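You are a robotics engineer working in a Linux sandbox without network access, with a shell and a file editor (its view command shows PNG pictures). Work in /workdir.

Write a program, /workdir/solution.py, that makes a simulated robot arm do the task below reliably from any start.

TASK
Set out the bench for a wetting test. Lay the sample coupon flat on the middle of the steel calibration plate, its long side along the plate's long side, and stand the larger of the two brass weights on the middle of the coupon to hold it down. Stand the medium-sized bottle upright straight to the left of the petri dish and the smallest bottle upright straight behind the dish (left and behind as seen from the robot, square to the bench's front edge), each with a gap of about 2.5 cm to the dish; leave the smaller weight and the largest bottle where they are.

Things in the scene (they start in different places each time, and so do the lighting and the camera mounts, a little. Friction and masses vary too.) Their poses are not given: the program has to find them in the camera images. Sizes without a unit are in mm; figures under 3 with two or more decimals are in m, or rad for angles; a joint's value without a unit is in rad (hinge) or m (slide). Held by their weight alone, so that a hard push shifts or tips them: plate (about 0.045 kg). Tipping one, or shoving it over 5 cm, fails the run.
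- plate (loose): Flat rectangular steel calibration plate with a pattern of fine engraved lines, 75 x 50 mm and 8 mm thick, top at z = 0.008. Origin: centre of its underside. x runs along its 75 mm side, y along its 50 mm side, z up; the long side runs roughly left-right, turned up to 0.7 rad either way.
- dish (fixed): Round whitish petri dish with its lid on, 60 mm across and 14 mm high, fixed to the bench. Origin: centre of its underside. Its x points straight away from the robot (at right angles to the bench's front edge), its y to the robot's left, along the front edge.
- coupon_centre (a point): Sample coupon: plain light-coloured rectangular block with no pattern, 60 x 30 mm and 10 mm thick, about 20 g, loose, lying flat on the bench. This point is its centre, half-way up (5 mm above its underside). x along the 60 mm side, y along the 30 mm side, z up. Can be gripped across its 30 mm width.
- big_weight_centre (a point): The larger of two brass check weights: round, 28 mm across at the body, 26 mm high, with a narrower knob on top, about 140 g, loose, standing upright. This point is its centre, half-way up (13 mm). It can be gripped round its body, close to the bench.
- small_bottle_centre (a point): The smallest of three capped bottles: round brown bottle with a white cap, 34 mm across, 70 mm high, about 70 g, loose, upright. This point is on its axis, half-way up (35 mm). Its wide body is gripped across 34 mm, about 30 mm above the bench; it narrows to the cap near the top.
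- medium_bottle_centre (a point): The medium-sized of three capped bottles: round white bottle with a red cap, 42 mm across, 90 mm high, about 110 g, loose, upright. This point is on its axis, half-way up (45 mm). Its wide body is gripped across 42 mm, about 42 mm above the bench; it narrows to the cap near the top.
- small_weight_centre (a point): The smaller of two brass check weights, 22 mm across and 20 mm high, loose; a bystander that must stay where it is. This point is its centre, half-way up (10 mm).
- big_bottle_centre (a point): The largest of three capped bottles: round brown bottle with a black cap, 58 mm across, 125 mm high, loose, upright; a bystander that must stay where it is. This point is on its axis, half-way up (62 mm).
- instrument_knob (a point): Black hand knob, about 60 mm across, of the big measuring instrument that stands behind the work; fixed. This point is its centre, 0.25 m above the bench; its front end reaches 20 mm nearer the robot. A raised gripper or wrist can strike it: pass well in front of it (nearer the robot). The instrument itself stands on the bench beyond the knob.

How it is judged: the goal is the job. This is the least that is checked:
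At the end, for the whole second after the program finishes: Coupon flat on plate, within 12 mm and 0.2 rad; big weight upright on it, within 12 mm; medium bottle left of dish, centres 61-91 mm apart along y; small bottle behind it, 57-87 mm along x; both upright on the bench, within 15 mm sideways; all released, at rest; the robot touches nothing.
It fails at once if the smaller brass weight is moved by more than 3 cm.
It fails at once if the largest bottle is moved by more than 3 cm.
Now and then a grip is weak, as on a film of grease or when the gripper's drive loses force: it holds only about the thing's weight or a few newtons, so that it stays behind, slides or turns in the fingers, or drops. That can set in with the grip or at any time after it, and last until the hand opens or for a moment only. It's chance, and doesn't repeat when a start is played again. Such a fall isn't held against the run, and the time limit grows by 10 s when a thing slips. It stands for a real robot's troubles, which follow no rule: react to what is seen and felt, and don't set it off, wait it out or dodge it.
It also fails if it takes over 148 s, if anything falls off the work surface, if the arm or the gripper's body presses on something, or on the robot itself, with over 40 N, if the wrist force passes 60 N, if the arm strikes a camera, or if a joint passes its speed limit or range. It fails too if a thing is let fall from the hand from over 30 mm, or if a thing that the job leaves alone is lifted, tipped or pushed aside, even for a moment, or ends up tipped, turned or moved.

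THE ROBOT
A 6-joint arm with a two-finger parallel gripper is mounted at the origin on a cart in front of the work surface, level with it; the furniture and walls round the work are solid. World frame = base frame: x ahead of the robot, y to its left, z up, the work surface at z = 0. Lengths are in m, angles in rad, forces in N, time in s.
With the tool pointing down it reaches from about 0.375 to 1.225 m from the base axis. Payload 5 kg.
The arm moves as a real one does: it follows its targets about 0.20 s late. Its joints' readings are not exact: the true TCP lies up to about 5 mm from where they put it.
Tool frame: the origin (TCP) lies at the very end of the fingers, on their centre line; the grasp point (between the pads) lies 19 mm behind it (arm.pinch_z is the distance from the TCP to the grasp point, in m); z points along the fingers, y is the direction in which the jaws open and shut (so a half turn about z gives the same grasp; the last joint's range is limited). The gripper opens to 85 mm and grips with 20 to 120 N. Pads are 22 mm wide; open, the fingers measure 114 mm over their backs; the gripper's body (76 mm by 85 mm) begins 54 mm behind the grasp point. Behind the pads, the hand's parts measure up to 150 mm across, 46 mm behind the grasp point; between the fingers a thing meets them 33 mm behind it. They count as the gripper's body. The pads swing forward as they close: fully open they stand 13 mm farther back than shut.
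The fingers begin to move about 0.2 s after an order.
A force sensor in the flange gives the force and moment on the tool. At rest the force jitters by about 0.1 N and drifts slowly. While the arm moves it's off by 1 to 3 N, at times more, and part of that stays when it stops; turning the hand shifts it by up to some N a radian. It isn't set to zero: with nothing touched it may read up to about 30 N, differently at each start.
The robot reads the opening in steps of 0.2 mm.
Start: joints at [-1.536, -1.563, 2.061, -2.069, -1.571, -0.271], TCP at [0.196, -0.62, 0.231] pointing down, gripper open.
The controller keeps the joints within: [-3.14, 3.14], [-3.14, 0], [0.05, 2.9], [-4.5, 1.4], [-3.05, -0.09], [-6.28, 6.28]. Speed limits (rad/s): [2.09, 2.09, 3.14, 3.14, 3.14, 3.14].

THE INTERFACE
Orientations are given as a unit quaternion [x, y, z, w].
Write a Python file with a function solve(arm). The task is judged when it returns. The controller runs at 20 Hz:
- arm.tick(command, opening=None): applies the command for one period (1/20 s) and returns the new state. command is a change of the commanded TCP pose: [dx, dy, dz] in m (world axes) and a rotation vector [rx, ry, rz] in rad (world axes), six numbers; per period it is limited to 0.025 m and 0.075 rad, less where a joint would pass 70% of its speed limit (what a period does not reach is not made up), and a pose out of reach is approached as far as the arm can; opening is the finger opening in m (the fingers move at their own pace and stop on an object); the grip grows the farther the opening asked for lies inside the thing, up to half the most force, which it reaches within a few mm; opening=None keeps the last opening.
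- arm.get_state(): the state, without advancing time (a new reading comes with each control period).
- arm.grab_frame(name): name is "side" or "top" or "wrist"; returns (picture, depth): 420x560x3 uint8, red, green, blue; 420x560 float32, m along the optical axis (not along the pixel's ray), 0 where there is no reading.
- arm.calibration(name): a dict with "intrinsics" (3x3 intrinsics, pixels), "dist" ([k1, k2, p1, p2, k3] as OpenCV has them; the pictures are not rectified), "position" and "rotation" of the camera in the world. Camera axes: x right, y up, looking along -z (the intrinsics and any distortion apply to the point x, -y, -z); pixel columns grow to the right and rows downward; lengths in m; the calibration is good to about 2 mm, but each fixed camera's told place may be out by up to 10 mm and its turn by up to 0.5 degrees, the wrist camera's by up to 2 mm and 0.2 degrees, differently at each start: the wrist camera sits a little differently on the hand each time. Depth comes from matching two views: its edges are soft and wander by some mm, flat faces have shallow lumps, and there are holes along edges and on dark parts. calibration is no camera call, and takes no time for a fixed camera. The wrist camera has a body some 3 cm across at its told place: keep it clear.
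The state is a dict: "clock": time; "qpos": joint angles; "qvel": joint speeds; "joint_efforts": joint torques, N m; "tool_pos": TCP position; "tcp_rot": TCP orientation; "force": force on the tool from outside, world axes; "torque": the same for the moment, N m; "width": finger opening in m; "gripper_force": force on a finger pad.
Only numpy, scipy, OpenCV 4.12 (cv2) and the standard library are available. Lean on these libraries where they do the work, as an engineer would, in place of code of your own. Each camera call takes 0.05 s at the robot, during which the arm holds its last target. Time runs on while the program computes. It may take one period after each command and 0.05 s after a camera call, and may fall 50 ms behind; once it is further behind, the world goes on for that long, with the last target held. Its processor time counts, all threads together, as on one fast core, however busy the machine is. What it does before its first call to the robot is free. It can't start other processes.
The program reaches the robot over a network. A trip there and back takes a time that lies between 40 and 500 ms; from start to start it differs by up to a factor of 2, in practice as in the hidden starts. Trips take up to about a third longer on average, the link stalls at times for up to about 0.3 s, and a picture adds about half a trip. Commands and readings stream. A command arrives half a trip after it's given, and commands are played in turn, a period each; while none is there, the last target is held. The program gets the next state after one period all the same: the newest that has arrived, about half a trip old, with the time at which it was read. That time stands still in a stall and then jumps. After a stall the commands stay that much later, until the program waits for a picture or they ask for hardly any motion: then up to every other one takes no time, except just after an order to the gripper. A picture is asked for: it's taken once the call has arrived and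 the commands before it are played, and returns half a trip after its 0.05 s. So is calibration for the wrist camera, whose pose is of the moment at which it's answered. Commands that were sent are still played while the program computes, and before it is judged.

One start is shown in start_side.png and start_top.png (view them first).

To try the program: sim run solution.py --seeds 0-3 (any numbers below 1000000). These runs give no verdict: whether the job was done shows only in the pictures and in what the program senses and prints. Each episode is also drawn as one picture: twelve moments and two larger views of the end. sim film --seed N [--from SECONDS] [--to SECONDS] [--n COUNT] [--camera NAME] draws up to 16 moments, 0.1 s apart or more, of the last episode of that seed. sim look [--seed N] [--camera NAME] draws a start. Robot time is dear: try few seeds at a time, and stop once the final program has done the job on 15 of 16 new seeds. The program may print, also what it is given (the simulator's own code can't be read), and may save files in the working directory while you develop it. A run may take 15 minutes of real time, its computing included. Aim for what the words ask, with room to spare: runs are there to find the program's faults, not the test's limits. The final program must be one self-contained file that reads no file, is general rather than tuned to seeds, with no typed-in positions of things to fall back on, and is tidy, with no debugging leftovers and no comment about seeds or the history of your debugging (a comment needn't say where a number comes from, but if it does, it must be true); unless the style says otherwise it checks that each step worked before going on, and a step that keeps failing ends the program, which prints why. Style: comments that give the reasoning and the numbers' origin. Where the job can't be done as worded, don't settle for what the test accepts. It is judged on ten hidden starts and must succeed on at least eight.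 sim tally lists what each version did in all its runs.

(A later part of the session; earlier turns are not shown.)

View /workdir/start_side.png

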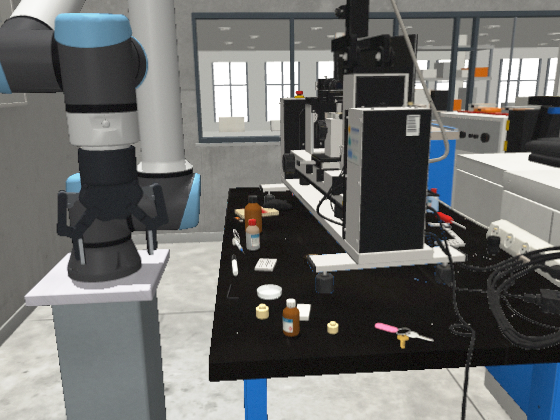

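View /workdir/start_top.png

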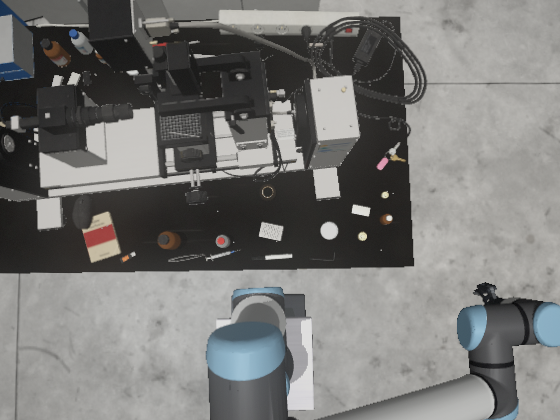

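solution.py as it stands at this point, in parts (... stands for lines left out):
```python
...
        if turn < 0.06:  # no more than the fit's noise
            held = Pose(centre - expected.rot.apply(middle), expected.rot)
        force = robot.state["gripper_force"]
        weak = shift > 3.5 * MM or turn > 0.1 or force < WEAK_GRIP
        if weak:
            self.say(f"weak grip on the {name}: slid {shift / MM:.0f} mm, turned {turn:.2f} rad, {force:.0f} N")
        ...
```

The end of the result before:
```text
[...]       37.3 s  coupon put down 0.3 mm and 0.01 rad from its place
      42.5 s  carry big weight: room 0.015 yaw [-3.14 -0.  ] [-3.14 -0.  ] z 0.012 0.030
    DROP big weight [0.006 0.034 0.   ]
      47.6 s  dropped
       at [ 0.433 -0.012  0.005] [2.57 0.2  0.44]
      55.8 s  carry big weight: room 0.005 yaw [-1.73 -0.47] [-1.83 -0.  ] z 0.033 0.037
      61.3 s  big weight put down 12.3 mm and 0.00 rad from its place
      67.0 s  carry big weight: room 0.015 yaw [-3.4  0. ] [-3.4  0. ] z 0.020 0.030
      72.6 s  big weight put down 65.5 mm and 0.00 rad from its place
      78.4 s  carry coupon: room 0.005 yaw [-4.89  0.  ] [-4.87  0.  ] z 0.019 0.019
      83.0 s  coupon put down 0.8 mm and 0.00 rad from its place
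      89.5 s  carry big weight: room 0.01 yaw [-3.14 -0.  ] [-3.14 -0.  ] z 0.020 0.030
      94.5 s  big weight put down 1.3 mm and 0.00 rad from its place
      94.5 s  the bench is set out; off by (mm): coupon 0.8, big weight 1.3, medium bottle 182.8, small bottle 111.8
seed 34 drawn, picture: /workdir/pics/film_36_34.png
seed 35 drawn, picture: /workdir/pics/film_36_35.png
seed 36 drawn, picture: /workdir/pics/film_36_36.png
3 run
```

```bash
cd /workdir; sed -i '/self.say(f"carry {name}: room/d; s/shift > 3.5 \* MM or turn/shift > 4.5 * MM or turn/' solution.py; sed -n 1,560p solution.py
```

```bash
cd /workdir; sed -n '561,$p' solution.py; awk 'length>110{print FILENAME":"NR": "length}' solution.py
```

```text
"""Set out the bench for a wetting test.

The top camera maps the tall furniture. The wrist camera finds the things, by fitting their known
shapes to its depth picture (colour is not used for this: shadows and glare vary too much).
Grasps and routes are checked against a height map of the bench. The arm is so stiff that touching
the bench at 4 mm/s passes 60 N, so heights come from the camera, and force is only a guard.

Lengths are in m, and z is the height over the bench as the wrist camera sees it. A hand pose is
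[x, y, z, yaw, lean] of the TCP. The hand's frame is the tool's turned over: z up the fingers, y
along the jaws, x towards the wrist camera; lean is a turn about y.
"""
from collections import namedtuple
from functools import cache
from itertools import permutations, product

import cv2
import numpy as np
from scipy import ndimage, sparse
from scipy.optimize import least_squares
from scipy.sparse.csgraph import dijkstra
from scipy.spatial.transform import Rotation

cv2.setNumThreads(1)  # all threads count as computing time

MM = 0.001
PERIOD = 0.05
FLIP = Rotation.from_euler("x", np.pi)  # hand frame <-> tool frame
HOME_YAW = -np.pi      # wrist camera on the robot's side, away from the instrument
MAX_TURN = 2.4         # from HOME_YAW; keeps the last joint within its range
MAX_LEAN = 1.0         # keeps the wrist off the bench
MIN_RADIUS = 0.385     # of the wrist from the base axis: the stated 0.375 and a margin
HAND_LENGTH = 0.32     # from the TCP to the centre of the wrist, roughly

BOTTLE_GAP = 25 * MM   # from the task
JAW_PLAY = 14 * MM     # opening beyond a thing's width: 7 mm a side for about 3 mm of error
SQUEEZE = 6 * MM       # opening asked for inside a thing; full grip comes within a few mm
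GRIP_STIFFNESS = 30 / MM  # N per m of squeeze, measured
EASED_GRIP = 15.0      # N, for putting down: still ten times the heaviest thing's weight
WEAK_GRIP = 25.0       # N; a sound grip reads about 60
FREE_GAP = 20 * MM     # under the empty hand
CARRY_GAP = 8 * MM     # under a carried thing: low, so that a fall does little harm
RELEASE_GAP = 1.2 * MM  # under a thing when it is let go: about twice the depth error
SURVEY_HEIGHT = 0.21   # from here the wrist camera sees a strip 0.3 m deep
SEARCH_HEIGHT = 0.14   # above the tallest bottle
LYING = 0.8            # rad of tilt beyond which a thing lies on its side
MARGINS = np.array([15, 10, 7.5, 5, 2.5]) * MM  # sideways clearances that are tried
FREE_SPEED, CARRY_SPEED, DOWN_SPEED, NEAR_SPEED, TOUCH_SPEED = 0.30, 0.12, 0.12, 0.035, 0.01
TURN_SPEED = 1.2       # rad/s; the controller allows 1.5
TOUCH_FORCE = 4.0      # N
BUMP_FORCE = 12.0      # N; motion alone shifts the reading by about 3
MAX_TRIES = 6          # for each thing

Pose = namedtuple("Pose", "pos rot")  # of a thing: the centre of its underside
Grasp = namedtuple("Grasp", "goal held pick place room")  # held: the thing in the hand's frame


class Failure(Exception):
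    """The job cannot go on."""


class Retry(Exception):
    """This try has gone wrong; look again and start it anew."""


def upright(x, y, z=0.0, yaw=0.0):
    return Pose(np.array([x, y, z], float), Rotation.from_euler("z", yaw))


def to_world(pose, points):
    return pose.rot.apply(points) + pose.pos


def to_local(pose, points):
    return pose.rot.apply(points - pose.pos, inverse=True)


def heading(pose, axis=0):
    direction = pose.rot.as_matrix()[:, axis]
    return np.arctan2(direction[1], direction[0])


def tilt(pose):
    return np.arccos(np.clip(pose.rot.as_matrix()[2, 2], -1, 1))


def stands(pose):
    """True for a pose that was confirmed as upright, not just fitted freely."""
    return tilt(pose) < 1e-4


def hand_rotation(hand):
    return Rotation.from_euler("ZY", np.asarray(hand)[..., 3:5])


def hand_frame(hand):
    return Pose(np.array(hand[:3]), hand_rotation(hand))


def at_height(hand, z):
    return np.r_[hand[:2], z, hand[3:]]


def disc(radius):
    return cv2.getStructuringElement(cv2.MORPH_ELLIPSE, (2 * radius + 1,) * 2)


def grown(mask, radius):
    return cv2.dilate(mask.astype(np.uint8), disc(radius)) > 0


def blobs(mask, least):
    """The connected parts of a mask that have at least so many pixels, largest first."""
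    _, labels, stats, _ = cv2.connectedComponentsWithStats(mask.astype(np.uint8))
    areas = stats[1:, cv2.CC_STAT_AREA]
    return [labels == i + 1 for i in np.argsort(-areas) if areas[i] >= least]


def slab(x0, x1, y0, y1, z, step):
    """A level rectangle filled with points."""
    xs = np.linspace(x0, x1, int(np.ceil((x1 - x0) / step)) + 1)
    ys = np.linspace(y0, y1, int(np.ceil((y1 - y0) / step)) + 1)
    return np.array([(x, y, z) for x in xs for y in ys])


def ring(radius, z, count):
    angles = np.linspace(0, 2 * np.pi, count, endpoint=False)
    return np.c_[radius * np.cos(angles), radius * np.sin(angles), np.full(count, z)]


# ---------------------------------------------------------------- shapes

class Block:
    is_round = False

    def __init__(self, size_mm, grip_mm=0):
        self.size = np.array(size_mm) * MM
        self.length, self.width, self.height = self.size
        self.top = (self.length, self.width)
        self.grip = grip_mm * MM
        x, y, _ = self.size / 2
        self.outline = np.vstack([slab(-x, x, -y, y, z, 10 * MM) for z in (0, self.height)])

    def distance(self, points):
        """Signed distance from the surface, for points in the shape's own frame."""
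        beyond = abs(points - [0, 0, self.height / 2]) - self.size / 2
        return np.linalg.norm(np.maximum(beyond, 0), axis=1) + np.minimum(beyond.max(axis=1), 0)


class Round:
    is_round = True

    def __init__(self, wall_mm, grip_mm=0):
        """wall_mm: the (radius, height) corners of the wall, from the bottom up."""
        self.wall = np.array(wall_mm) * MM
        self.width, self.height = 2 * self.wall[0, 0], self.wall[-1, 1]
        self.length = max(self.width, self.height)
        self.top = (2 * self.wall[-1, 0],) * 2
        self.grip = grip_mm * MM
        self.profile = np.vstack([(0, 0), self.wall, (0, self.height)])
        levels = np.union1d(self.wall[:, 1], np.arange(0, self.height, 20 * MM))
        self.outline = np.vstack([ring(self.radius(z), z, 12) for z in levels] + [(0, 0, 0)])

    def radius(self, z):
        return np.interp(z, self.wall[:, 1], self.wall[:, 0], left=0, right=0)

    def distance(self, points):
        """Signed distance from the surface, for points in the shape's own frame."""
        r, z = np.hypot(points[:, 0], points[:, 1]), points[:, 2]
        edges = np.diff(self.profile, axis=0)
        dr, dz = r[:, None] - self.profile[:-1, 0], z[:, None] - self.profile[:-1, 1]
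        along = np.clip((dr * edges[:, 0] + dz * edges[:, 1]) / (edges ** 2).sum(axis=1), 0, 1)
        gap = np.hypot(dr - along * edges[:, 0], dz - along * edges[:, 1]).min(axis=1)
        return np.where(r < self.radius(z), -gap, gap)


# Overall sizes are the task's; shoulders, caps and knobs were measured with the wrist camera.
# grip_mm is the fingertips' height over the thing's underside. For low things it allows for the
# wrist camera's 2 mm mounting error. For bottles it puts the cap 50 mm behind the tips, just
# short of the hand's inner parts (19 + 33 mm).
SHAPES = {
    "plate": Block((75, 50, 8)),
    "dish": Round([(30, 0), (30, 14)]),
    "coupon": Block((60, 30, 10), grip_mm=3.2),
    "big weight": Round([(14, 0), (14, 19.4), (8, 19.5), (8, 26)], grip_mm=4),
    "small weight": Round([(11, 0), (11, 14.9), (6.3, 15), (6.3, 20)]),
    "medium bottle": Round([(21, 0), (21, 58), (19, 63), (11.5, 70.5), (11.5, 90)], grip_mm=40),
    "small bottle": Round([(17, 0), (17, 46), (15.5, 50), (9.3, 55.5), (9.3, 70)], grip_mm=20),
}
STACK = ("coupon", "big weight")
BOTTLES = ("medium bottle", "small bottle")
JOBS = STACK + BOTTLES


def pad_swing(opening):
    """How far the fingertips stand back from the TCP: 13 mm when wide open, as stated; the curve
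    in between is close to that of the links' swing."""
    return 13 * MM * (opening / 0.085) ** 3


@cache
def hand_points(opening):
    """Points on the undersides of the hand's parts, from the stated sizes and wrist pictures."""
    half = opening / 2
    tips = pad_swing(opening - JAW_PLAY)  # where they come to when they close on the thing
    knuckle = 0.053 + opening / 4  # 75 mm when wide open
    return np.vstack([
        slab(-0.012, 0.012, half, half + 0.015, tips, 6 * MM),             # fingers
        slab(-0.012, 0.012, -half - 0.015, -half, tips, 6 * MM),
        slab(-0.012, 0.012, -half - 0.03, half + 0.03, 0.036, 12 * MM),    # links
        slab(-0.014, 0.014, -knuckle, knuckle, 0.048, 14 * MM),
        slab(-0.02, 0.02, -knuckle, knuckle, 0.062, 14 * MM),              # knuckles
        ring(0.043, 0.072, 24), ring(0.03, 0.072, 12),                     # body
        slab(0.045, 0.102, -0.028, 0.012, 0.122, 14 * MM),                 # camera
        ring(0.05, 0.18, 24), ring(0.065, 0.27, 24), ring(0.065, 0.38, 12)])  # wrist


# ---------------------------------------------------------------- seeing

class Camera:
    def __init__(self, calibration):
        self.pose = Pose(np.array(calibration["position"]),
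                         Rotation.from_quat(calibration["rotation"]))
        self.focal = calibration["intrinsics"][0][0]
        pixels = np.mgrid[:420, :560][::-1].reshape(2, -1).T.astype(np.float32)
        flat = cv2.undistortPoints(pixels[:, None], np.array(calibration["intrinsics"]),
                                   np.array(calibration["dist"]))[:, 0]
        self.rays = np.c_[flat[:, 0], -flat[:, 1], -np.ones(len(flat))].astype(np.float32)

    def points(self, depth, pose):
        """The depth picture as 420 x 560 points, for a camera at this pose."""
        points = (self.rays * depth.reshape(-1, 1)) @ pose.rot.as_matrix().T.astype(np.float32)
        return (points + pose.pos.astype(np.float32)).reshape(420, 560, 3)


class View:
    """One wrist picture as points, levelled so that the bench lies at z = 0."""

    def __init__(self, camera, mount, depth, hand):
        """mount: the camera in the hand's frame; hand: that frame as the joints put it."""
        depth = cv2.medianBlur(depth, 3)  # fills single missing pixels
        eye = Pose(to_world(hand, mount.pos), hand.rot * mount.rot)
        self.points = camera.points(depth, eye)
        self.focal = camera.focal
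        # Soft edges hang false points between a thing and what lies behind it.
        square = np.ones((3, 3), np.uint8)
        step = cv2.dilate(depth, square) - cv2.erode(np.where(depth > 0, depth, 9), square)
        self.valid = (depth > 0) & (step < 10 * MM)
        local = camera.points(depth, mount)
        # The hand itself, and what it holds.
        own = (depth > 0) & (depth < 0.18) & (local[..., 2] > -5 * MM) & (abs(local[..., 0]) < 0.03)
        hidden = grown(own, 4)
        self.clear = self.valid & ~hidden
        hidden[[0, -1]] = hidden[:, [0, -1]] = True
        self.rim = grown(hidden, 2)  # what touches this is seen only in part

        sample = self.points[::5, ::5][self.clear[::5, ::5]]
        sample = sample[abs(sample[:, 2]) < 12 * MM]
        if len(sample) < 300:
            raise Failure("the wrist camera does not see the bench")
        basis = np.c_[sample[:, :2], np.ones(len(sample))]
        plane = np.array([0, 0, np.percentile(sample[:, 2], 35)])
        for band in (3 * MM, 2 * MM, 2 * MM):
            flat = abs(sample[:, 2] - basis @ plane) < band
            plane = np.linalg.lstsq(basis[flat], sample[flat, 2], rcond=None)[0]
        self.points[..., 2] -= self.points[..., :2] @ plane[:2] + plane[2]
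        self.z = self.points[..., 2]
        self.bench = hand.pos[:2] @ plane[:2] + plane[2]  # under the TCP, as the joints put it
        self.hand = Pose(hand.pos - [0, 0, self.bench], hand.rot)
        self.eye = eye.pos - [0, 0, self.bench]

    def pixel_size(self, point):
        return np.linalg.norm(point - self.eye) / self.focal

    def around(self, shape, pose, reach, among):
        """The mask of those points that lie within reach of a shape."""
        corners = to_world(pose, shape.outline)
        low, high = corners.min(axis=0) - reach, corners.max(axis=0) + reach
        mask = among & (cv2.inRange(self.points, tuple(low), tuple(high)) > 0)
        if mask.any():
            mask[mask] = shape.distance(to_local(pose, self.points[mask])) < reach
        return mask


def fit(shape, points, pose, free):
    """Fit a shape to points. free lists which of x, y, z and the turns about them may change.

    Returns the pose and the share of the points that lie on the shape."""
    points = points[::max(1, len(points) // 500)].astype(float)
    middle = to_world(pose, [0, 0, shape.height / 2])

    def moved(values):
        change = np.zeros(6)
        change[free] = values
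        turn = Rotation.from_rotvec(change[3:] / 30)  # scaled to mm at a 30 mm lever
        return Pose(middle + change[:3] * MM + turn.apply(pose.pos - middle), turn * pose.rot)

    def misfit(values):
        return shape.distance(to_local(moved(values), points)) / MM

    values = np.zeros(len(free))
    for loss in ("soft_l1", "arctan"):  # first pull in from afar, then ignore stray points
        best = least_squares(misfit, values, loss=loss, max_nfev=15, ftol=1e-3, xtol=1e-3)
        values = best.x
    return moved(values), np.mean(abs(best.fun) < 2.0)  # twice the depth noise


def confirm(view, shape, guess):
    """The pose of a thing that stands upright near the guess, at its height, or None."""
    base = guess.pos[2]
    among = view.clear & (view.z > base + 3 * MM) & (view.z < base + shape.height + 3 * MM)
    top_pixels = np.prod(shape.top) / view.pixel_size(guess.pos + [0, 0, shape.height]) ** 2
    pose = guess
    for reach in (8 * MM, 5 * MM):
        points = view.points[view.around(shape, pose, reach, among)]
        if np.sum(points[:, 2] > base + shape.height - 2.5 * MM) < 0.25 * top_pixels:
            return None
        pose, share = fit(shape, points, pose, [0, 1] if shape.is_round else [0, 1, 5])
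    return pose if share > 0.8 else None


def footprint(points):
    """The centre, the sides (the longer first) and the heading of the rectangle round points."""
    centre, sides, angle = cv2.minAreaRect(points[:, :2] / MM)
    return np.array(centre) * MM, np.sort(sides)[::-1] * MM, np.radians(angle + 90 * (sides[0] < sides[1]))


def find_upright(view, shape, base, others):
    """Look for a top face of the right size at the right height, and confirm the whole shape.

    others maps what is known to be something else."""
    height = base + shape.height
    pixels = shape.top[1] / view.pixel_size(np.r_[view.hand.pos[:2], height])
    for slack in (3 * MM, 1 * MM):  # the narrow band parts the coupon from a plate that it touches
        band = (view.clear & (abs(view.z - height) < slack)).astype(np.uint8)
        # The opening removes walls that cross this height, and thin clutter that touches the thing.
        band = cv2.morphologyEx(band, cv2.MORPH_CLOSE, disc(1)) & view.clear
        band = cv2.morphologyEx(band, cv2.MORPH_OPEN, disc(int(np.clip(pixels / 6, 1, 6))))
        for blob in blobs(band, 0.2 * pixels ** 2):
            points = view.points[blob]
            if view.rim[blob].any() or np.median(others.under(points, 0)) > height - 3 * MM:
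                continue
            centre, sides, yaw = footprint(points)
            # Soft edges eat up to some 6 mm off the far side of a top that is seen aslant.
            if np.all((sides > np.array(shape.top) - 10 * MM) & (sides < np.array(shape.top) + 6 * MM)):
                if pose := confirm(view, shape, upright(*centre, base, yaw)):
                    return pose
    return None


def first_guesses(shape, points):
    """Poses from which to start fitting a thing that may have landed any way."""
    centre, _, yaw = footprint(points)
    if not shape.is_round:  # a block lies flat or leans a little: most points are on its top
        offsets = np.c_[points[:, :2] - centre, np.ones(len(points))]
        top = np.ones(len(points), bool)
        for _ in range(3):
            plane = np.linalg.lstsq(offsets[top], points[top, 2], rcond=None)[0]
            top = points[:, 2] > offsets @ plane - 1 * MM
        rot = Rotation.from_rotvec([plane[1], -plane[0], 0]) * Rotation.from_euler("z", yaw)
        return [Pose(np.r_[centre, plane[2]] - rot.apply([0, 0, shape.height]), rot)]
    quarters = (0, 2) if shape.height > 1.5 * shape.width else range(4)
    rots = [Rotation.identity()] + [Rotation.from_euler("ZY", [yaw + q * np.pi / 2, np.pi / 2]) for q in quarters]
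    summit = np.percentile(points[:, 2], 97)
    return [Pose(np.r_[centre - rot.apply([0, 0, shape.height / 2])[:2],
                       summit - rot.apply(shape.outline)[:, 2].max()], rot) for rot in rots]


def find_fallen(view, shape, others):
    """Fit a thing, lying any way, to whatever stands out from the map of everything else."""
    news = view.clear & (view.z > others.under(view.points, 0) + 3.5 * MM) & (view.z < SEARCH_HEIGHT)
    news = cv2.morphologyEx(news.astype(np.uint8), cv2.MORPH_OPEN, disc(3))
    best, best_share = None, 0.75
    for blob in blobs(news, 250)[:4]:
        points = view.points[blob]
        if view.rim[blob].any() or not 0.7 * shape.length < footprint(points)[1][0] < 1.5 * shape.length \
                and not (shape.is_round and abs(footprint(points)[1][0] - shape.width) < 10 * MM):
            continue
        for guess in first_guesses(shape, points):
            pose, share = fit(shape, points, guess, list(range(6)))
            lowest = to_world(pose, shape.outline)[:, 2].min()
            if share > best_share and -3 * MM < lowest < 22 * MM:  # at most on top of the coupon
                best, best_share = pose, share
    return best


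def find_held(view, shape, width, expected, ground):
    """The pose of a thing in the hand's frame, or None if it is not there."""
    near = view.valid & (np.linalg.norm(view.points - view.hand.pos, axis=2) < 0.085)
    points = view.points[near]
    points = to_local(view.hand, points[points[:, 2] > ground.under(points, 5 * MM) + 3 * MM])
    points = points[(abs(points[:, 1]) < width / 2 - 3 * MM) & (points[:, 2] < 0.056)]
    if len(points) < 300:
        return None
    best, best_share = None, 0.5  # the rest is soft edges and the rims of things below
    for drop, turn in ((0, 0), (10 * MM, 0), (5 * MM, 0.6), (5 * MM, -0.6)):
        swing = Rotation.from_euler("y", turn)
        guess = Pose(swing.apply(expected.pos) - [0, 0, drop], swing * expected.rot)
        # The pads keep it square to the jaws, so it can turn only about y.
        pose, share = fit(shape, points, guess, [0, 1, 2, 4] if shape.is_round else [0, 2, 4])
        if share > best_share:
            best, best_share = pose, share + 0.05  # a later guess has to be clearly better
        if share > 0.85:
            break
    return best


# ---------------------------------------------------------------- the map

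class HeightMap:
    """The height of whatever stands on each spot within the arm's working range."""
    CELL = 2.5 * MM
    CORNER = np.array([0.15, -0.85])
    SIZE = (280, 600)

    def __init__(self, heights=None):
        self.heights = np.zeros(self.SIZE, np.float32) if heights is None else heights
        self.widened = {}

    @classmethod
    def cells(cls, points):
        index = np.rint((points[..., :2] - cls.CORNER) / cls.CELL).astype(np.int32)
        return np.clip(index[..., 0], 0, cls.SIZE[0] - 1), np.clip(index[..., 1], 0, cls.SIZE[1] - 1)

    @classmethod
    def of_points(cls, points):
        result = cls()
        np.maximum.at(result.heights, cls.cells(points), points[:, 2])
        result.heights = cv2.morphologyEx(result.heights, cv2.MORPH_CLOSE, disc(2))
        return result

    def with_things(self, poses):
        """A copy with things drawn in. Loose ones must not even be brushed: they get a cell more."""
        heights = self.heights.copy()
        for name, pose in poses.items():
            corners = to_world(pose, SHAPES[name].outline)
            rows, columns = self.cells(corners)
            layer = np.zeros_like(heights)
            cv2.fillConvexPoly(layer, cv2.convexHull(np.c_[columns, rows]), corners[:, 2].max())
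            np.maximum(heights, layer if name == "dish" else cv2.dilate(layer, disc(1)), out=heights)
        return HeightMap(heights)

    def under(self, points, margin):
        """The greatest height within a sideways margin of each point."""
        radius = int(round(margin / self.CELL))
        if radius not in self.widened:
            self.widened[radius] = cv2.dilate(self.heights, disc(radius))
        return self.widened[radius][self.cells(points)]

    def lowest(self, hands, body, margin):
        """For each hand pose, the TCP height at which the body's points would touch down."""
        hands = np.atleast_2d(hands)
        points = body.astype(np.float32) @ hand_rotation(hands).inv().as_matrix().astype(np.float32)
        points[..., :2] += hands[:, None, :2]
        return (self.under(points, margin) - points[..., 2]).max(axis=1)

    def clearance(self, hands, body):
        """For each hand pose, the widest of MARGINS that it keeps, or 0."""
        hands = np.atleast_2d(hands)
        fits = [self.lowest(hands, body, margin) < hands[:, 2] - 1.5 * MM for margin in MARGINS]
        return (np.array(fits) * MARGINS[:, None]).max(axis=0) * within_reach(hands)


def within_reach(hands):
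    wrist = hands[:, :3] + hand_rotation(hands).apply([0, 0, HAND_LENGTH])
    return (np.hypot(wrist[:, 0], wrist[:, 1]) > MIN_RADIUS) \
        & (abs(hands[:, 3] - HOME_YAW) < MAX_TURN) & (abs(hands[:, 4]) < MAX_LEAN)


def plan_route(ground, body, start, end, floor, gap, edges=None):
    """The hand poses from start to end that keep lowest, though not below floor, and their cost.

    gap is left over whatever is passed. With edges (the bench's front x and right y) the route
    also keeps away from those."""
    step, border = 10 * MM, 0.13
    low, high = np.minimum(start[:2], end[:2]) - border, np.maximum(start[:2], end[:2]) + border
    grid = np.mgrid[low[0]:high[0]:step, low[1]:high[1]:step]
    spots = grid.reshape(2, -1).T
    gone, left = (np.linalg.norm(spots - pose[:2], axis=1) for pose in (start, end))

    def turned(xy, share):
        return np.c_[xy, np.zeros(len(xy)), start[3:] + share[:, None] * (end[3:] - start[3:])]

    hands = turned(spots, gone / (gone + left + 1e-9))
    rise = np.maximum(ground.lowest(hands, body, 10 * MM) + gap - floor, 0)
    # Any climb costs as much as a long way round; the blur centres the route in a gap.
    toll = 1 + 3 * (rise > 2 * MM) + rise / (5 * MM) + 100 * ~within_reach(hands)
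    if edges is not None:
        toll += 10 * (spots < edges + 0.045).any(axis=1)
    toll = toll.reshape(grid.shape[1:])
    toll = (toll + ndimage.gaussian_filter(toll, 1.2)).ravel() / 2
    node = np.arange(len(spots)).reshape(grid.shape[1:])
    pairs = ((node[1:], node[:-1]), (node[:, 1:], node[:, :-1]),
             (node[1:, 1:], node[:-1, :-1]), (node[1:, :-1], node[:-1, 1:]))
    a, b = (np.concatenate([pair[side].ravel() for pair in pairs]) for side in (0, 1))
    costs = np.linalg.norm(spots[a] - spots[b], axis=1) * (toll[a] + toll[b]) / 2
    graph = sparse.csr_matrix((costs, (a, b)), shape=(len(spots),) * 2)
    total, towards_end = dijkstra(graph, False, left.argmin(), return_predecessors=True)
    nodes = [gone.argmin()]
    while towards_end[nodes[-1]] >= 0:
        nodes.append(towards_end[nodes[-1]])

    corners = np.vstack([start[:2], spots[nodes[1:-1]], end[:2]])
    for _ in range(4):  # round off the grid's steps
        corners[1:-1] = (corners[:-2] + 2 * corners[1:-1] + corners[2:]) / 4
    run = np.r_[0, np.cumsum(np.linalg.norm(np.diff(corners, axis=0), axis=1) + 1e-9)]
    count = int(max(run[-1] / (4 * MM), abs(end[3:] - start[3:]).max() / 0.04)) + 2
    share = np.linspace(0, 1, count)
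    route = turned(np.column_stack([np.interp(share * run[-1], run, c) for c in corners.T]), share)
    # Near its ends, where the arm is slow and true, a closer pass is better than a climb.
    at_end = np.minimum(share, 1 - share) * run[-1] < 25 * MM
    wide, narrow = (np.maximum(np.where(at_end, ground.lowest(route, body, margin / 2),
                                        ground.lowest(route, body, margin)) + gap, floor)
                    for margin in (10 * MM, 5 * MM))
    needed = wide if wide.max() < narrow.max() + 25 * MM else narrow
    if needed.max() > max(floor, SURVEY_HEIGHT) + 0.01:  # never over the instrument
        raise Failure("there is no clear route for the hand")
    # Climb early and come down late, 6 mm for each 4 mm step: the lagging arm cuts corners.
    apart = abs(np.arange(count)[:, None] - np.arange(count))
    route[:, 2] = (needed - 6 * MM * np.maximum(apart - 3, 0)).max(axis=1)
    return route, total[nodes[0]]


# ---------------------------------------------------------------- grasps

def span(shape, held):
    """The size of a thing between the pads."""
    return shape.length if not shape.is_round and abs(heading(held)) > np.pi / 4 else shape.width


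def standing_holds(shape, pose):
    """Ways to hold a thing that stands or leans, the best first. The others serve in a tight spot."""
    if shape.is_round:
        return [upright(0, 0, -shape.grip - higher * MM) for higher in (0, 3, 6)]
    across = [upright(x * MM, 0, -shape.grip - higher * MM) for higher in (0, 3) for x in (0, 15, -15)]
    lower = pad_swing(shape.length) - pad_swing(shape.width)
    by_its_ends = [upright(x * MM, 0, lower - shape.grip - higher * MM, np.pi / 2)
                   for higher in (0, 3) for x in (0, 7, -7)]
    # The jaws close level, so a block that leans can only be gripped along its more level side.
    pitch, roll = abs(pose.rot.as_matrix()[2, :2])
    return across * bool(roll < max(pitch, 0.1)) + by_its_ends * bool(pitch <= max(roll, 0.1))


def lying_holds(shape, leans):
    """Ways to hold a round thing that lies on its side, with the hand leaning towards its top."""
    holds = []
    for lean, share, side in product(leans, (0.4, 0.2), (1, -1)):
        tips = 3.5 * MM + 12 * MM * abs(np.sin(lean))  # over the bench, for the pads' corners
        along = max(share * shape.height, 12 * MM)     # so that these clear it when it stands, too
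        rot = Rotation.from_euler("y", side * (np.pi / 2 - lean))
        holds.append(Pose(-rot.apply([side * (shape.width / 2 - tips), 0, along]), rot))
    return holds


def hands_for(shape, pose, held, yaws=None):
    """The hand poses that put a thing, held so, at this pose."""
    axis, inside = pose.rot.apply([0, 0, 1]), held.rot.apply([0, 0, 1])
    if not shape.is_round:
        yaws = heading(pose) - heading(held) + np.pi * np.arange(-3, 3)
    elif tilt(pose) > 0.12:
        yaws = heading(pose, 2) + np.pi * np.arange(-3, 2)
```

```text
    elif yaws is None:
        yaws = HOME_YAW + np.radians(np.arange(-120, 121, 15))
    leans = np.arctan2(axis[0] * np.cos(yaws) + axis[1] * np.sin(yaws), axis[2]) \
        - np.arctan2(inside[0], inside[2])
    hands = np.c_[np.zeros((len(yaws), 3)), yaws, leans]
    hands[:, :3] = pose.pos - hand_rotation(hands).apply(held.pos)
    return hands


def hand_for(shape, pose, held, yaw):
    """That one of hands_for which is nearest to a yaw."""
    hands = hands_for(shape, pose, held, np.array([yaw]))
    return hands[abs(hands[:, 3] - yaw).argmin()]


def plan_grasp(shape, pose, goal, holds, ground):
    """The first hold with fair room, or else the roomiest, and its hand poses; None if none fits."""
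    corners = to_world(goal, shape.outline)
    if ground.under(corners, 0).max() > corners[:, 2].min() + 2 * MM:
        return None  # something lies on the goal
    best = None
    for held in holds:
        body = hand_points(span(shape, held) + JAW_PLAY)
        picks = hands_for(shape, pose, held)
        if not (pick_room := ground.clearance(picks, body)).any():
            continue
        places = hands_for(shape, goal, held)
        room = np.minimum.outer(pick_room, ground.clearance(places, body))
        # Between near equals, turn little and keep the camera towards the robot.
        effort = abs(np.subtract.outer(picks[:, 3], places[:, 3])) \
            + np.add.outer(abs(picks[:, 3] - HOME_YAW), abs(places[:, 3] - HOME_YAW)) / 2
        merit = np.where(room > 0, np.sqrt(room / MM) - 0.3 * effort, -np.inf)
        i, j = np.unravel_index(merit.argmax(), room.shape)
        if room[i, j] > (best.room if best else 0):
            best = Grasp(goal, held, picks[i], places[j], room[i, j])
        if best and best.room > 4 * MM:
            break
    return best


# ---------------------------------------------------------------- moving

class Robot:
    def __init__(self, arm):
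        self.arm = arm
        self.state = arm.get_state()
        self.bench = 0.0  # the bench's z under the TCP, as the joints put it
        self.target = self.reading()
        self.camera = Camera(arm.calibration("wrist"))
        hand = hand_frame(self.target)
        self.mount = Pose(to_local(hand, self.camera.pose.pos), hand.rot.inv() * self.camera.pose.rot)

    def reading(self):
        """The hand pose as the joints put it."""
        yaw, lean, _ = (Rotation.from_quat(self.state["tcp_rot"]) * FLIP).as_euler("ZYX")
        return np.r_[self.state["tool_pos"], (yaw - HOME_YAW + np.pi) % (2 * np.pi) - np.pi + HOME_YAW, lean]

    @property
    def pose(self):
        """The commanded hand pose, with z over the bench."""
        return self.target - [0, 0, self.bench, 0, 0]

    def hold(self, ticks=1, opening=None):
        for _ in range(ticks):
            self.state = self.arm.tick(np.zeros(6), opening)

    def step(self, pose):
        target = pose + [0, 0, self.bench, 0, 0]
        turn = hand_rotation(target) * hand_rotation(self.target).inv()
        self.state = self.arm.tick(np.r_[target[:3] - self.target[:3], turn.as_rotvec()])
        self.target = target

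    def follow(self, poses, speed, stop=None, turn_speed=TURN_SPEED):
        """Move through the poses, and back off from a bump. False if stop() cut the move short."""
        poses = np.vstack([self.pose, poses])
        limits = [speed] * 3 + [turn_speed] * 2
        times = np.r_[0, np.cumsum(np.linalg.norm(np.diff(poses, axis=0) / limits, axis=1) + 1e-9)]
        if times[-1] < 0.002:
            return True
        ease = 5  # ticks of averaging, for a gentle start and stop
        ticks = np.arange(1 - ease, times[-1] / PERIOD + ease) * PERIOD
        track = np.column_stack([np.convolve(np.interp(ticks, times, axis), np.ones(ease) / ease, "valid")
                                 for axis in poses.T])
        # Straight up there is nothing to hit, and the force does change: closing fingers press a
        # thing onto the bench with some 10 N, which lifting takes away.
        guarded = not (np.allclose(poses[:, :2], poses[0, :2]) and poses[-1, 2] > poses[0, 2])
        forces = [self.state["force"]]
        for i, pose in enumerate(track):
            self.step(pose)
            if stop and stop():
                return False
            forces.append(self.state["force"])
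            # Against the reading of a second ago, since its zero wanders as the hand turns.
            if guarded and np.linalg.norm(forces[-1] - forces[-21:][0]) > BUMP_FORCE:
                for back in track[max(i - 14, 0):i][::-1]:
                    self.step(back)
                raise Retry("the hand bumped into something")
        return True

    def move(self, pose, speed):
        self.follow([pose], speed)

    def settle(self):
        """Wait for the arm to arrive. What the controller cut short is then made up."""
        for _ in range(3):
            for _ in range(25):
                error = abs(self.reading() - self.target)
                if error[:3].max() < 0.7 * MM and error[3:].max() < 0.005:
                    return
                self.hold()
            if abs(self.state["qvel"]).max() < 0.005:
                wanted, self.target = self.pose, self.reading()
                self.move(wanted, NEAR_SPEED)
        raise Failure("the arm does not reach its target")

    def look(self):
        self.settle()
        _, depth = self.arm.grab_frame("wrist")
        self.hold()  # for a reading that is no older than the picture
        view = View(self.camera, self.mount, depth, hand_frame(self.target))
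        self.bench = view.bench
        return view

    def ease_grip(self):
        """With the grip eased, a thing that lands early slides in the fingers instead of jamming."""
        self.hold(6, self.state["width"] + (self.state["gripper_force"] - EASED_GRIP) / GRIP_STIFFNESS)

    def lower(self, pose, speed):
        """Go down to a pose, but no farther than to a touch."""
        start = self.state["force"][2]
        if not self.follow([pose], speed, stop=lambda: self.state["force"][2] > start + TOUCH_FORCE):
            self.move(at_height(self.pose, self.reading()[2] - self.bench + 1 * MM), NEAR_SPEED)
        self.settle()

    def set_jaws(self, opening):
        """Order an opening; wait until the fingers are there or have stopped on something."""
        closing = opening < self.state["width"]
        widths = []
        for _ in range(50):
            self.hold(1, opening)
            widths.append(self.state["width"])
            pressing = closing and self.state["gripper_force"] > 2
            if abs(widths[-1] - opening) < 1 * MM \
                    or (pressing and len(widths) > 4 and np.ptp(widths[-4:]) < 0.5 * MM):
                break
        return widths[-1]


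# ---------------------------------------------------------------- the job

class Job:
    def __init__(self, arm):
        self.arm = arm
        self.robot = Robot(arm)
        self.poses = {}
        self.opening = 0.085
        self.gaps = {}
        self.fixed = self.edges = self.stations = None

    def say(self, text):
        print(f"{self.robot.state['clock']:6.1f} s  {text}")

    def ground(self, without=None, poses=None):
        poses = poses or self.poses
        return self.fixed.with_things({n: p for n, p in poses.items() if n != without})

    # ---- getting to know the bench

    def survey(self):
        """Map the tall things from above, then go along the bench until all things are found."""
        top = Camera(self.arm.calibration("top"))
        frames = [self.arm.grab_frame("top") for _ in range(2)]  # two, to fill each other's holes
        points = np.vstack([top.points(depth, top.pose)[depth > 0] for _, depth in frames])
        bench = points[(abs(points[:, 2]) < 0.03) & (points[:, 0] > 0.22)]  # beyond the cart
        front = np.percentile(bench[:, 0], 0.5)
        self.edges = np.array([front, np.percentile(bench[bench[:, 0] < front + 0.3, 1], 0.5)])
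        tall = points[(points[:, 2] > 0.04) & (points[:, :2] > self.edges - 0.01).all(axis=1)]
        self.fixed = HeightMap.of_points(tall)

        # Each station lies as far over the bench as the instrument allows; the wide margin
        # covers the top camera's error of up to 20 mm.
        self.stations = []
        for y in self.edges[1] + 0.09 + 0.17 * np.arange(5):
            hands = np.array([[x, y, SURVEY_HEIGHT, HOME_YAW, 0] for x in front + np.arange(0.19, 0, -0.01)])
            free = self.fixed.lowest(hands, hand_points(self.opening), 0.035) < SURVEY_HEIGHT - 0.02
            self.stations += list(hands[free & within_reach(hands)][:1])
        views = []
        for station in self.stations:
            self.travel(station)
            views.append(self.robot.look())
            for name in [name for name in SHAPES if name not in self.poses]:
                if pose := find_upright(views[-1], SHAPES[name], 0, HeightMap().with_things(self.poses)):
                    self.poses[name] = pose
            if len(self.poses) == len(SHAPES):
                break
        else:
            raise Failure(f"could not find: {', '.join(SHAPES.keys() - self.poses.keys())}")

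        tall[:, :2] += self.top_camera_error(top, frames[0][0])
        self.fixed = self.map_surroundings(views, tall)
        for name in sorted(("plate", "dish"), key=self.distance_to):  # the goals hang on these two
            self.travel(self.hover_over(name, HOME_YAW))
            views.append(self.robot.look())
            if not self.locate(name, views[-1]):
                raise Failure(f"a closer look does not confirm the {name}")
        self.fixed = self.map_surroundings(views, tall)  # now with the bench's front strip
        self.say("found " + ", ".join(f"{name} {self.poses[name].pos[:2].round(3)}" for name in SHAPES))

    def map_surroundings(self, views, tall):
        """The height map of all but the known things, from wrist views and top camera points."""
        things = HeightMap().with_things(self.poses)
        clutter = []
        for view in views:
            raised = view.clear & (view.z > 2.2 * MM) & (view.z < SEARCH_HEIGHT)
            known = raised & (things.under(view.points, 5 * MM) > 0)
            rest = (raised & ~grown(known, 3)).astype(np.uint8)
            clutter.append(view.points[cv2.morphologyEx(rest, cv2.MORPH_OPEN, disc(1)) > 0])
        clutter = np.vstack(clutter)
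        # The top camera's points are coarser: they count only where they add something.
        adds = tall[:, 2] > HeightMap.of_points(clutter).under(tall, 10 * MM) + 15 * MM
        return HeightMap.of_points(np.vstack([clutter, tall[adds & (things.under(tall, 15 * MM) == 0)]]))

    def top_camera_error(self, top, picture):
        """The shift that puts the dish, bright on the black bench, where the wrist camera saw it."""
        rays = top.pose.rot.apply(top.rays)
        spots = top.pose.pos + rays * ((SHAPES["dish"].height - top.pose.pos[2]) / rays[:, 2:])
        offsets = (self.poses["dish"].pos - spots)[:, :2].reshape(420, 560, 2)
        near = np.linalg.norm(offsets, axis=2) < 0.06
        grey = picture.mean(axis=2)
        dark, bright = np.percentile(grey[near], [25, 95])
        dish = blobs(near & (grey > dark + 0.3 * (bright - dark)), 100)
        if not dish:
            raise Failure("the top camera does not see the dish")
        return offsets[dish[0]].mean(axis=0)

    def locate(self, name, view):
        """Update a thing's pose from a picture; False if it is not to be seen there."""
        shape, last, others = SHAPES[name], self.poses[name], self.ground(without=name)
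        pose = None
        if stands(last):
            pose = find_upright(view, shape, last.pos[2], others) or confirm(view, shape, last)
        if not pose and name in JOBS:
            pose = find_fallen(view, shape, others)
            if pose and tilt(pose) < 0.12:  # it stands on the bench, the plate or the coupon
                levels = np.cumsum([0, SHAPES["plate"].height, SHAPES["coupon"].height])
                level = levels[abs(levels - pose.pos[2]).argmin()]
                pose = confirm(view, shape, upright(*pose.pos[:2], level, heading(pose))) or pose
        if pose:
            self.poses[name] = pose
        return pose is not None

    def search(self, name):
        """Find a thing that has got away: from where the hand is, then from the nearest stations."""
        here = self.robot.pose
        others = sorted(self.stations, key=lambda station: np.linalg.norm(station[:2] - here[:2]))
        for station in [np.r_[here[:4], 0]] + others:
            self.travel(station)
            view = self.robot.look()
            self.refresh(view, without=name)
            if self.locate(name, view):
                return
        raise Failure(f"the {name} is nowhere to be seen")

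    def refresh(self, view, without=None):
        """Follow small shifts of the things near the hand."""
        for name, pose in self.poses.items():
            if name != without and stands(pose) and np.linalg.norm((pose.pos - view.hand.pos)[:2]) < 0.1:
                self.poses[name] = confirm(view, SHAPES[name], pose) or pose

    # ---- planning

    def goal(self, name, poses):
        if name in STACK:
            below = "plate" if name == "coupon" else "coupon"
            return Pose(poses[below].pos + [0, 0, SHAPES[below].height], poses[below].rot)
        apart = SHAPES["dish"].width / 2 + self.gaps[name] + SHAPES[name].width / 2
        x, y, _ = poses["dish"].pos
        return upright(x, y + apart) if name == "medium bottle" else upright(x + apart, y)

    def choose_gaps(self):
        """The gap asked for, or a little less if a bottle would all but touch the instrument."""
        for name in BOTTLES:
            for self.gaps[name] in BOTTLE_GAP - np.arange(7) * MM:
                outline = to_world(self.goal(name, self.poses), SHAPES[name].outline)
                if self.fixed.under(outline, 5 * MM).max() == 0:
                    break

    def errors(self, name):
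        """A thing's distance from its goal, and the angle of the coupon's long side to it."""
        pose, goal = self.poses[name], self.goal(name, self.poses)
        turn = 0 if SHAPES[name].is_round else (heading(pose) - heading(goal) + np.pi / 2) % np.pi - np.pi / 2
        return np.linalg.norm(pose.pos - goal.pos), abs(turn)

    def in_place(self, name):
        distance, turn = self.errors(name)
        return stands(self.poses[name]) and distance < 6 * MM and turn < 0.1  # half of what is allowed

    def in_the_way(self, name):
        """The weight has to come off a coupon that is to be moved."""
        weight, coupon = self.poses["big weight"], self.poses["coupon"]
        on_top = SHAPES["coupon"].distance(to_local(coupon, weight.pos[None]))[0] < 3 * MM
        return name == "coupon" and on_top

    def free_spots(self, name, near, ground):
        """Spots of bare bench with room for a thing, well within its edges, the nearest first."""
        radius = (SHAPES[name].length if tilt(self.poses[name]) > LYING or not SHAPES[name].is_round
                  else SHAPES[name].width) / 2
        spots = near[:2] + np.mgrid[-8:9, -12:13].reshape(2, -1).T * 0.02
        spots = spots[(ground.under(spots, radius + 10 * MM) == 0) & (spots > self.edges + 0.06).all(axis=1)]
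        return spots[np.argsort(np.linalg.norm(spots - near[:2], axis=1))]

    def plan_move(self, name, aside=False):
        """How to bring a thing a step nearer its goal, or just aside; None if there is no room."""
        shape, pose, ground = SHAPES[name], self.poses[name], self.ground(without=name)
        middle = to_world(pose, [0, 0, shape.height / 2])
        if tilt(pose) < LYING:
            goals = ([upright(*spot) for spot in self.free_spots(name, middle, ground)[:40]] if aside
                     else [self.goal(name, self.poses)])
            options = (plan_grasp(shape, pose, goal, standing_holds(shape, pose), ground) for goal in goals)
        else:
            options = self.plan_raising(shape, pose, self.free_spots(name, middle, ground)[:40], ground)
        return next(filter(None, options), None)

    @staticmethod
    def plan_raising(shape, pose, spots, ground):
        """Ways to stand a fallen thing up: grip it leaning 45 degrees one way, and put it down
        leaning the other. If the hand cannot lean where it lies, first lay it along the bench."""
        def can_pick(held):
            return ground.clearance(hands_for(shape, pose, held), hand_points(shape.width + JAW_PLAY)).any()

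        leaning = lying_holds(shape, [np.pi / 4])
        if holds := list(filter(can_pick, leaning)):
            for spot in spots:
                yield plan_grasp(shape, pose, upright(*spot), holds, ground)
        if holds := list(filter(can_pick, lying_holds(shape, [0, 0.4, -0.4]))):
            for spot, side in product(spots, (1, -1)):
                along = Pose(np.r_[spot - [0, side * shape.height / 2], shape.width / 2],
                             Rotation.from_euler("ZY", [side * np.pi / 2, np.pi / 2]))
                raising = plan_grasp(shape, along, upright(*spot), leaning[:2], ground)
                if raising and raising.room > 7 * MM:
                    yield plan_grasp(shape, pose, along, holds, ground)

    def carry_route(self, name, held, start, end, ground):
        load = to_world(held, SHAPES[name].outline)
        body = np.vstack([hand_points(span(SHAPES[name], held) + JAW_PLAY / 2), load])
        floor = CARRY_GAP - max(hand_rotation(hand).apply(body)[:, 2].min() for hand in (start, end))
        return plan_route(ground, body, start, end, floor, CARRY_GAP, self.edges)

    def plan_order(self):
        """The order with the roomiest grasps and the lowest routes: moved things block others."""
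        @cache
        def cost(name, before):
            poses = dict(self.poses)
            for moved in JOBS:
                if moved in before:
                    poses[moved] = self.goal(moved, poses)
            shape, pose, ground = SHAPES[name], poses[name], self.ground(name, poses)
            grasp = plan_grasp(shape, pose, self.goal(name, poses), standing_holds(shape, pose), ground)
            if not grasp:
                return 1000
            return 0.015 / grasp.room + self.carry_route(name, grasp.held, grasp.pick, grasp.place, ground)[1]

        orders = [o for o in permutations(JOBS) if o.index("coupon") < o.index("big weight")]
        return min(orders, key=lambda o: sum(cost(n, frozenset(o[:i])) for i, n in enumerate(o)))

    # ---- handling

    def rise(self, z):
        if z > self.robot.pose[2]:
            self.robot.move(at_height(self.robot.pose, z), FREE_SPEED)

    def travel(self, hand):
        """Take the empty hand over everything to a pose, or to above it if that is too low."""
        start = self.robot.pose
        route, _ = plan_route(self.ground(), hand_points(self.opening), start, hand,
                              min(start[2], hand[2]), FREE_GAP)
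        route[:, 2] = np.maximum(route[:, 2], np.linspace(start[2], hand[2], len(route)))
        self.rise(route[0, 2])
        self.robot.follow(route, FREE_SPEED)

    def hover_over(self, name, yaw):
        """A hand pose clear of a thing, high enough for the camera to see it past the fingers."""
        corners = to_world(self.poses[name], SHAPES[name].outline)
        return np.r_[corners[:, :2].mean(axis=0), max(0.10, corners[:, 2].max() + 0.035), yaw, 0]

    def pick(self, name, aside):
        """Measure a thing from close above, and grip it."""
        robot, shape = self.robot, SHAPES[name]
        for _ in range(3):
            if not (grasp := self.plan_move(name, aside)):
                raise Retry(f"there is no room for the hand at the {name}")
            self.travel(self.hover_over(name, grasp.pick[3]))
            self.opening = span(shape, grasp.held) + JAW_PLAY
            robot.hold(1, self.opening)
            if not self.locate(name, robot.look()):
                raise Retry(f"the {name} is not where it was")
            pick = hand_for(shape, self.poses[name], grasp.held, grasp.pick[3])
            if np.linalg.norm(pick[:3] - grasp.pick[:3]) < 3 * MM and abs(pick - grasp.pick)[3:].max() < 0.1:
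                break
        else:
            raise Retry(f"the {name} does not lie still")
        robot.set_jaws(self.opening)
        if abs(pick[4]) > 0.1:
            self.travel(at_height(pick, robot.pose[2]))
        robot.follow([at_height(pick, robot.pose[2] - 10 * MM), at_height(pick, pick[2] + 12 * MM)], DOWN_SPEED)
        robot.move(pick, NEAR_SPEED)
        robot.settle()
        width = robot.set_jaws(self.opening - JAW_PLAY - SQUEEZE)
        if not self.is_holding() or width > span(shape, grasp.held) + 3 * MM:
            raise Retry(f"the fingers closed to {width / MM:.0f} mm on the {name}")
        return grasp._replace(pick=pick)

    def is_holding(self):
        """True if the fingers are neither open nor as far shut as a grip asks."""
        return 2 * MM < self.opening - self.robot.state["width"] < JAW_PLAY + SQUEEZE - 1 * MM

    def check_hold(self, name, expected, ground):
        """Look at the thing in the hand. Returns its pose there, and whether the grip is weak."""
        robot, shape = self.robot, SHAPES[name]
        view = robot.look()
        if robot.state["gripper_force"] < WEAK_GRIP:  # it may have only just begun to slide
            view = robot.look()
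        held = self.is_holding() and find_held(view, shape, robot.state["width"], expected, ground)
        if not held:
            raise Retry(f"the {name} has slipped out of the fingers")
        middle = np.array([0, 0, shape.height / 2])
        centre = to_world(held, middle)
        shift = np.linalg.norm((centre - to_world(expected, middle))[[0, 2]])
        turn = (held.rot * expected.rot.inv()).magnitude()
        if turn < 0.06:  # no more than the fit's noise
            held = Pose(centre - expected.rot.apply(middle), expected.rot)
        force = robot.state["gripper_force"]
        weak = shift > 4.5 * MM or turn > 0.1 or force < WEAK_GRIP
        if weak:
            self.say(f"weak grip on the {name}: slid {shift / MM:.0f} mm, turned {turn:.2f} rad, {force:.0f} N")
        return held, weak

    def spot_below(self, name, held, goal, ground):
        """Where the held thing would stand if put straight down, or None if that is not bare bench."""
        shape, hand = SHAPES[name], self.robot.pose
        now = Pose(to_world(hand_frame(hand), held.pos), hand_rotation(hand) * held.rot)
        if tilt(goal) > LYING or tilt(now) > LYING:
            return None
        spot = upright(*now.pos[:2], 0, heading(now))
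        bare = ground.under(to_world(spot, shape.outline), 5 * MM).max() == 0
        room = ground.clearance(hand_for(shape, spot, held, hand[3]), hand_points(self.opening))[0]
        return spot if bare and room else None

    def carry(self, name, grasp):
        """Take the gripped thing to just over its goal; if the grip is weak, only to where it is
        safe to put it down and grip anew. Returns that place and how the thing is held."""
        robot, shape, ground = self.robot, SHAPES[name], self.ground(without=name)
        robot.move(at_height(grasp.pick, grasp.pick[2] + CARRY_GAP), NEAR_SPEED)
        held, arrived = grasp.held, False
        for _ in range(6):
            held, weak = self.check_hold(name, held, ground)
            place = hand_for(shape, grasp.goal, held, grasp.place[3])
            if arrived and abs(place[4] - robot.pose[4]) < 0.3:
                return grasp.goal, held
            if weak and (spot := self.spot_below(name, held, grasp.goal, ground)):
                return spot, held
            route, _ = self.carry_route(name, held, robot.pose, place, ground)
            width, force = robot.state["width"], robot.state["gripper_force"]

            def slipping():
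                return abs(robot.state["width"] - width) > 1.5 * MM or robot.state["gripper_force"] < force / 2

            arrived = robot.follow(route[:1], DOWN_SPEED, slipping) \
                and robot.follow(route, CARRY_SPEED, slipping, turn_speed=0.9) \
                and robot.follow([at_height(place, place[2] + CARRY_GAP)], DOWN_SPEED / 2, slipping)
        raise Retry(f"the {name} keeps slipping")

    def set_down(self, name, spot, held):
        """Lower the thing to just above what it is to stand on, and let go."""
        robot = self.robot
        hand = hand_for(SHAPES[name], spot, held, robot.pose[3])
        hand[2] += RELEASE_GAP
        robot.follow([at_height(hand, max(robot.pose[2], hand[2]))], DOWN_SPEED / 2, turn_speed=0.5)
        robot.ease_grip()
        robot.lower(hand, TOUCH_SPEED)
        robot.set_jaws(self.opening)
        self.poses[name] = spot

    def transfer(self, name, aside=False):
        grasp = self.pick(name, aside)
        self.set_down(name, *self.carry(name, grasp))
        hover = self.hover_over(name, self.robot.pose[3])
        self.rise(hover[2])
        if abs(self.robot.pose[4]) > 0.1:
            self.travel(hover)
        view = self.robot.look()
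        self.refresh(view, without=name)
        if not self.locate(name, view):
            raise Retry(f"the {name} is not where it was put")
        distance, turn = self.errors(name)
        self.say(f"{name} put down {distance / MM:.1f} mm and {turn:.2f} rad from its place")

    def recover(self, name):
        """Free the hand after a try has gone wrong, and find the thing again."""
        robot = self.robot
        if self.is_holding():  # never let it fall far: first feel for what is below
            robot.ease_grip()
            reach = np.vstack([hand_points(self.opening), [0, 0, -SHAPES[name].grip - CARRY_GAP]])
            lowest = self.ground(without=name).lowest(robot.pose, reach, 2.5 * MM)[0] + 3 * MM
            if lowest < robot.pose[2]:
                robot.lower(at_height(robot.pose, lowest), TOUCH_SPEED)
            robot.set_jaws(self.opening)
        self.rise(SEARCH_HEIGHT)  # before opening, as the thing may stand just outside a finger
        robot.set_jaws(self.opening)
        self.search(name)

    def inspect(self):
        """Look over the finished work, since a later slip may have knocked something."""
        for names in sorted((STACK, BOTTLES), key=lambda pair: self.distance_to(pair[0])):
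            middle = np.mean([self.poses[name].pos[:2] for name in names], axis=0)
            self.travel(np.r_[middle, 0.15, HOME_YAW, 0])
            view = self.robot.look()
            self.refresh(view)
            for name in [name for name in names if not self.locate(name, view)]:
                self.search(name)

    def distance_to(self, name):
        return np.linalg.norm(self.poses[name].pos[:2] - self.robot.pose[:2])

    def next_move(self, order):
        """The first thing that is out of place and can be moved, and whether it only goes aside."""
        for name in order:
            if self.in_place(name) or (name == "big weight" and not self.in_place("coupon")):
                continue
            move = ("big weight", True) if self.in_the_way(name) else (name, False)
            if self.plan_move(*move):
                return move
        raise Failure("there is no room to move: " + ", ".join(n for n in order if not self.in_place(n)))

    def run(self):
        self.survey()
        self.choose_gaps()
        order = self.plan_order()
        self.say(f"order: {', '.join(order)}")
        tries = dict.fromkeys(JOBS, 0)
        while not all(map(self.in_place, JOBS)):
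            name, aside = self.next_move(order)
            tries[name] += 1
            if tries[name] > MAX_TRIES:
                raise Failure(f"the {name} is not in place after {MAX_TRIES} tries")
            try:
                self.transfer(name, aside)
            except Retry as trouble:
                self.say(str(trouble))
                self.recover(name)
            if all(map(self.in_place, JOBS)):
                self.inspect()
        self.say("the bench is set out; off by (mm): "
                 + ", ".join(f"{name} {self.errors(name)[0] / MM:.1f}" for name in JOBS))


def solve(arm):
    job = Job(arm)
    try:
        job.run()
    except (Failure, Retry) as trouble:
        job.say(f"giving up: {trouble}")
solution.py:362: 114
solution.py:965: 112
solution.py:995: 112
solution.py:1026: 111
```

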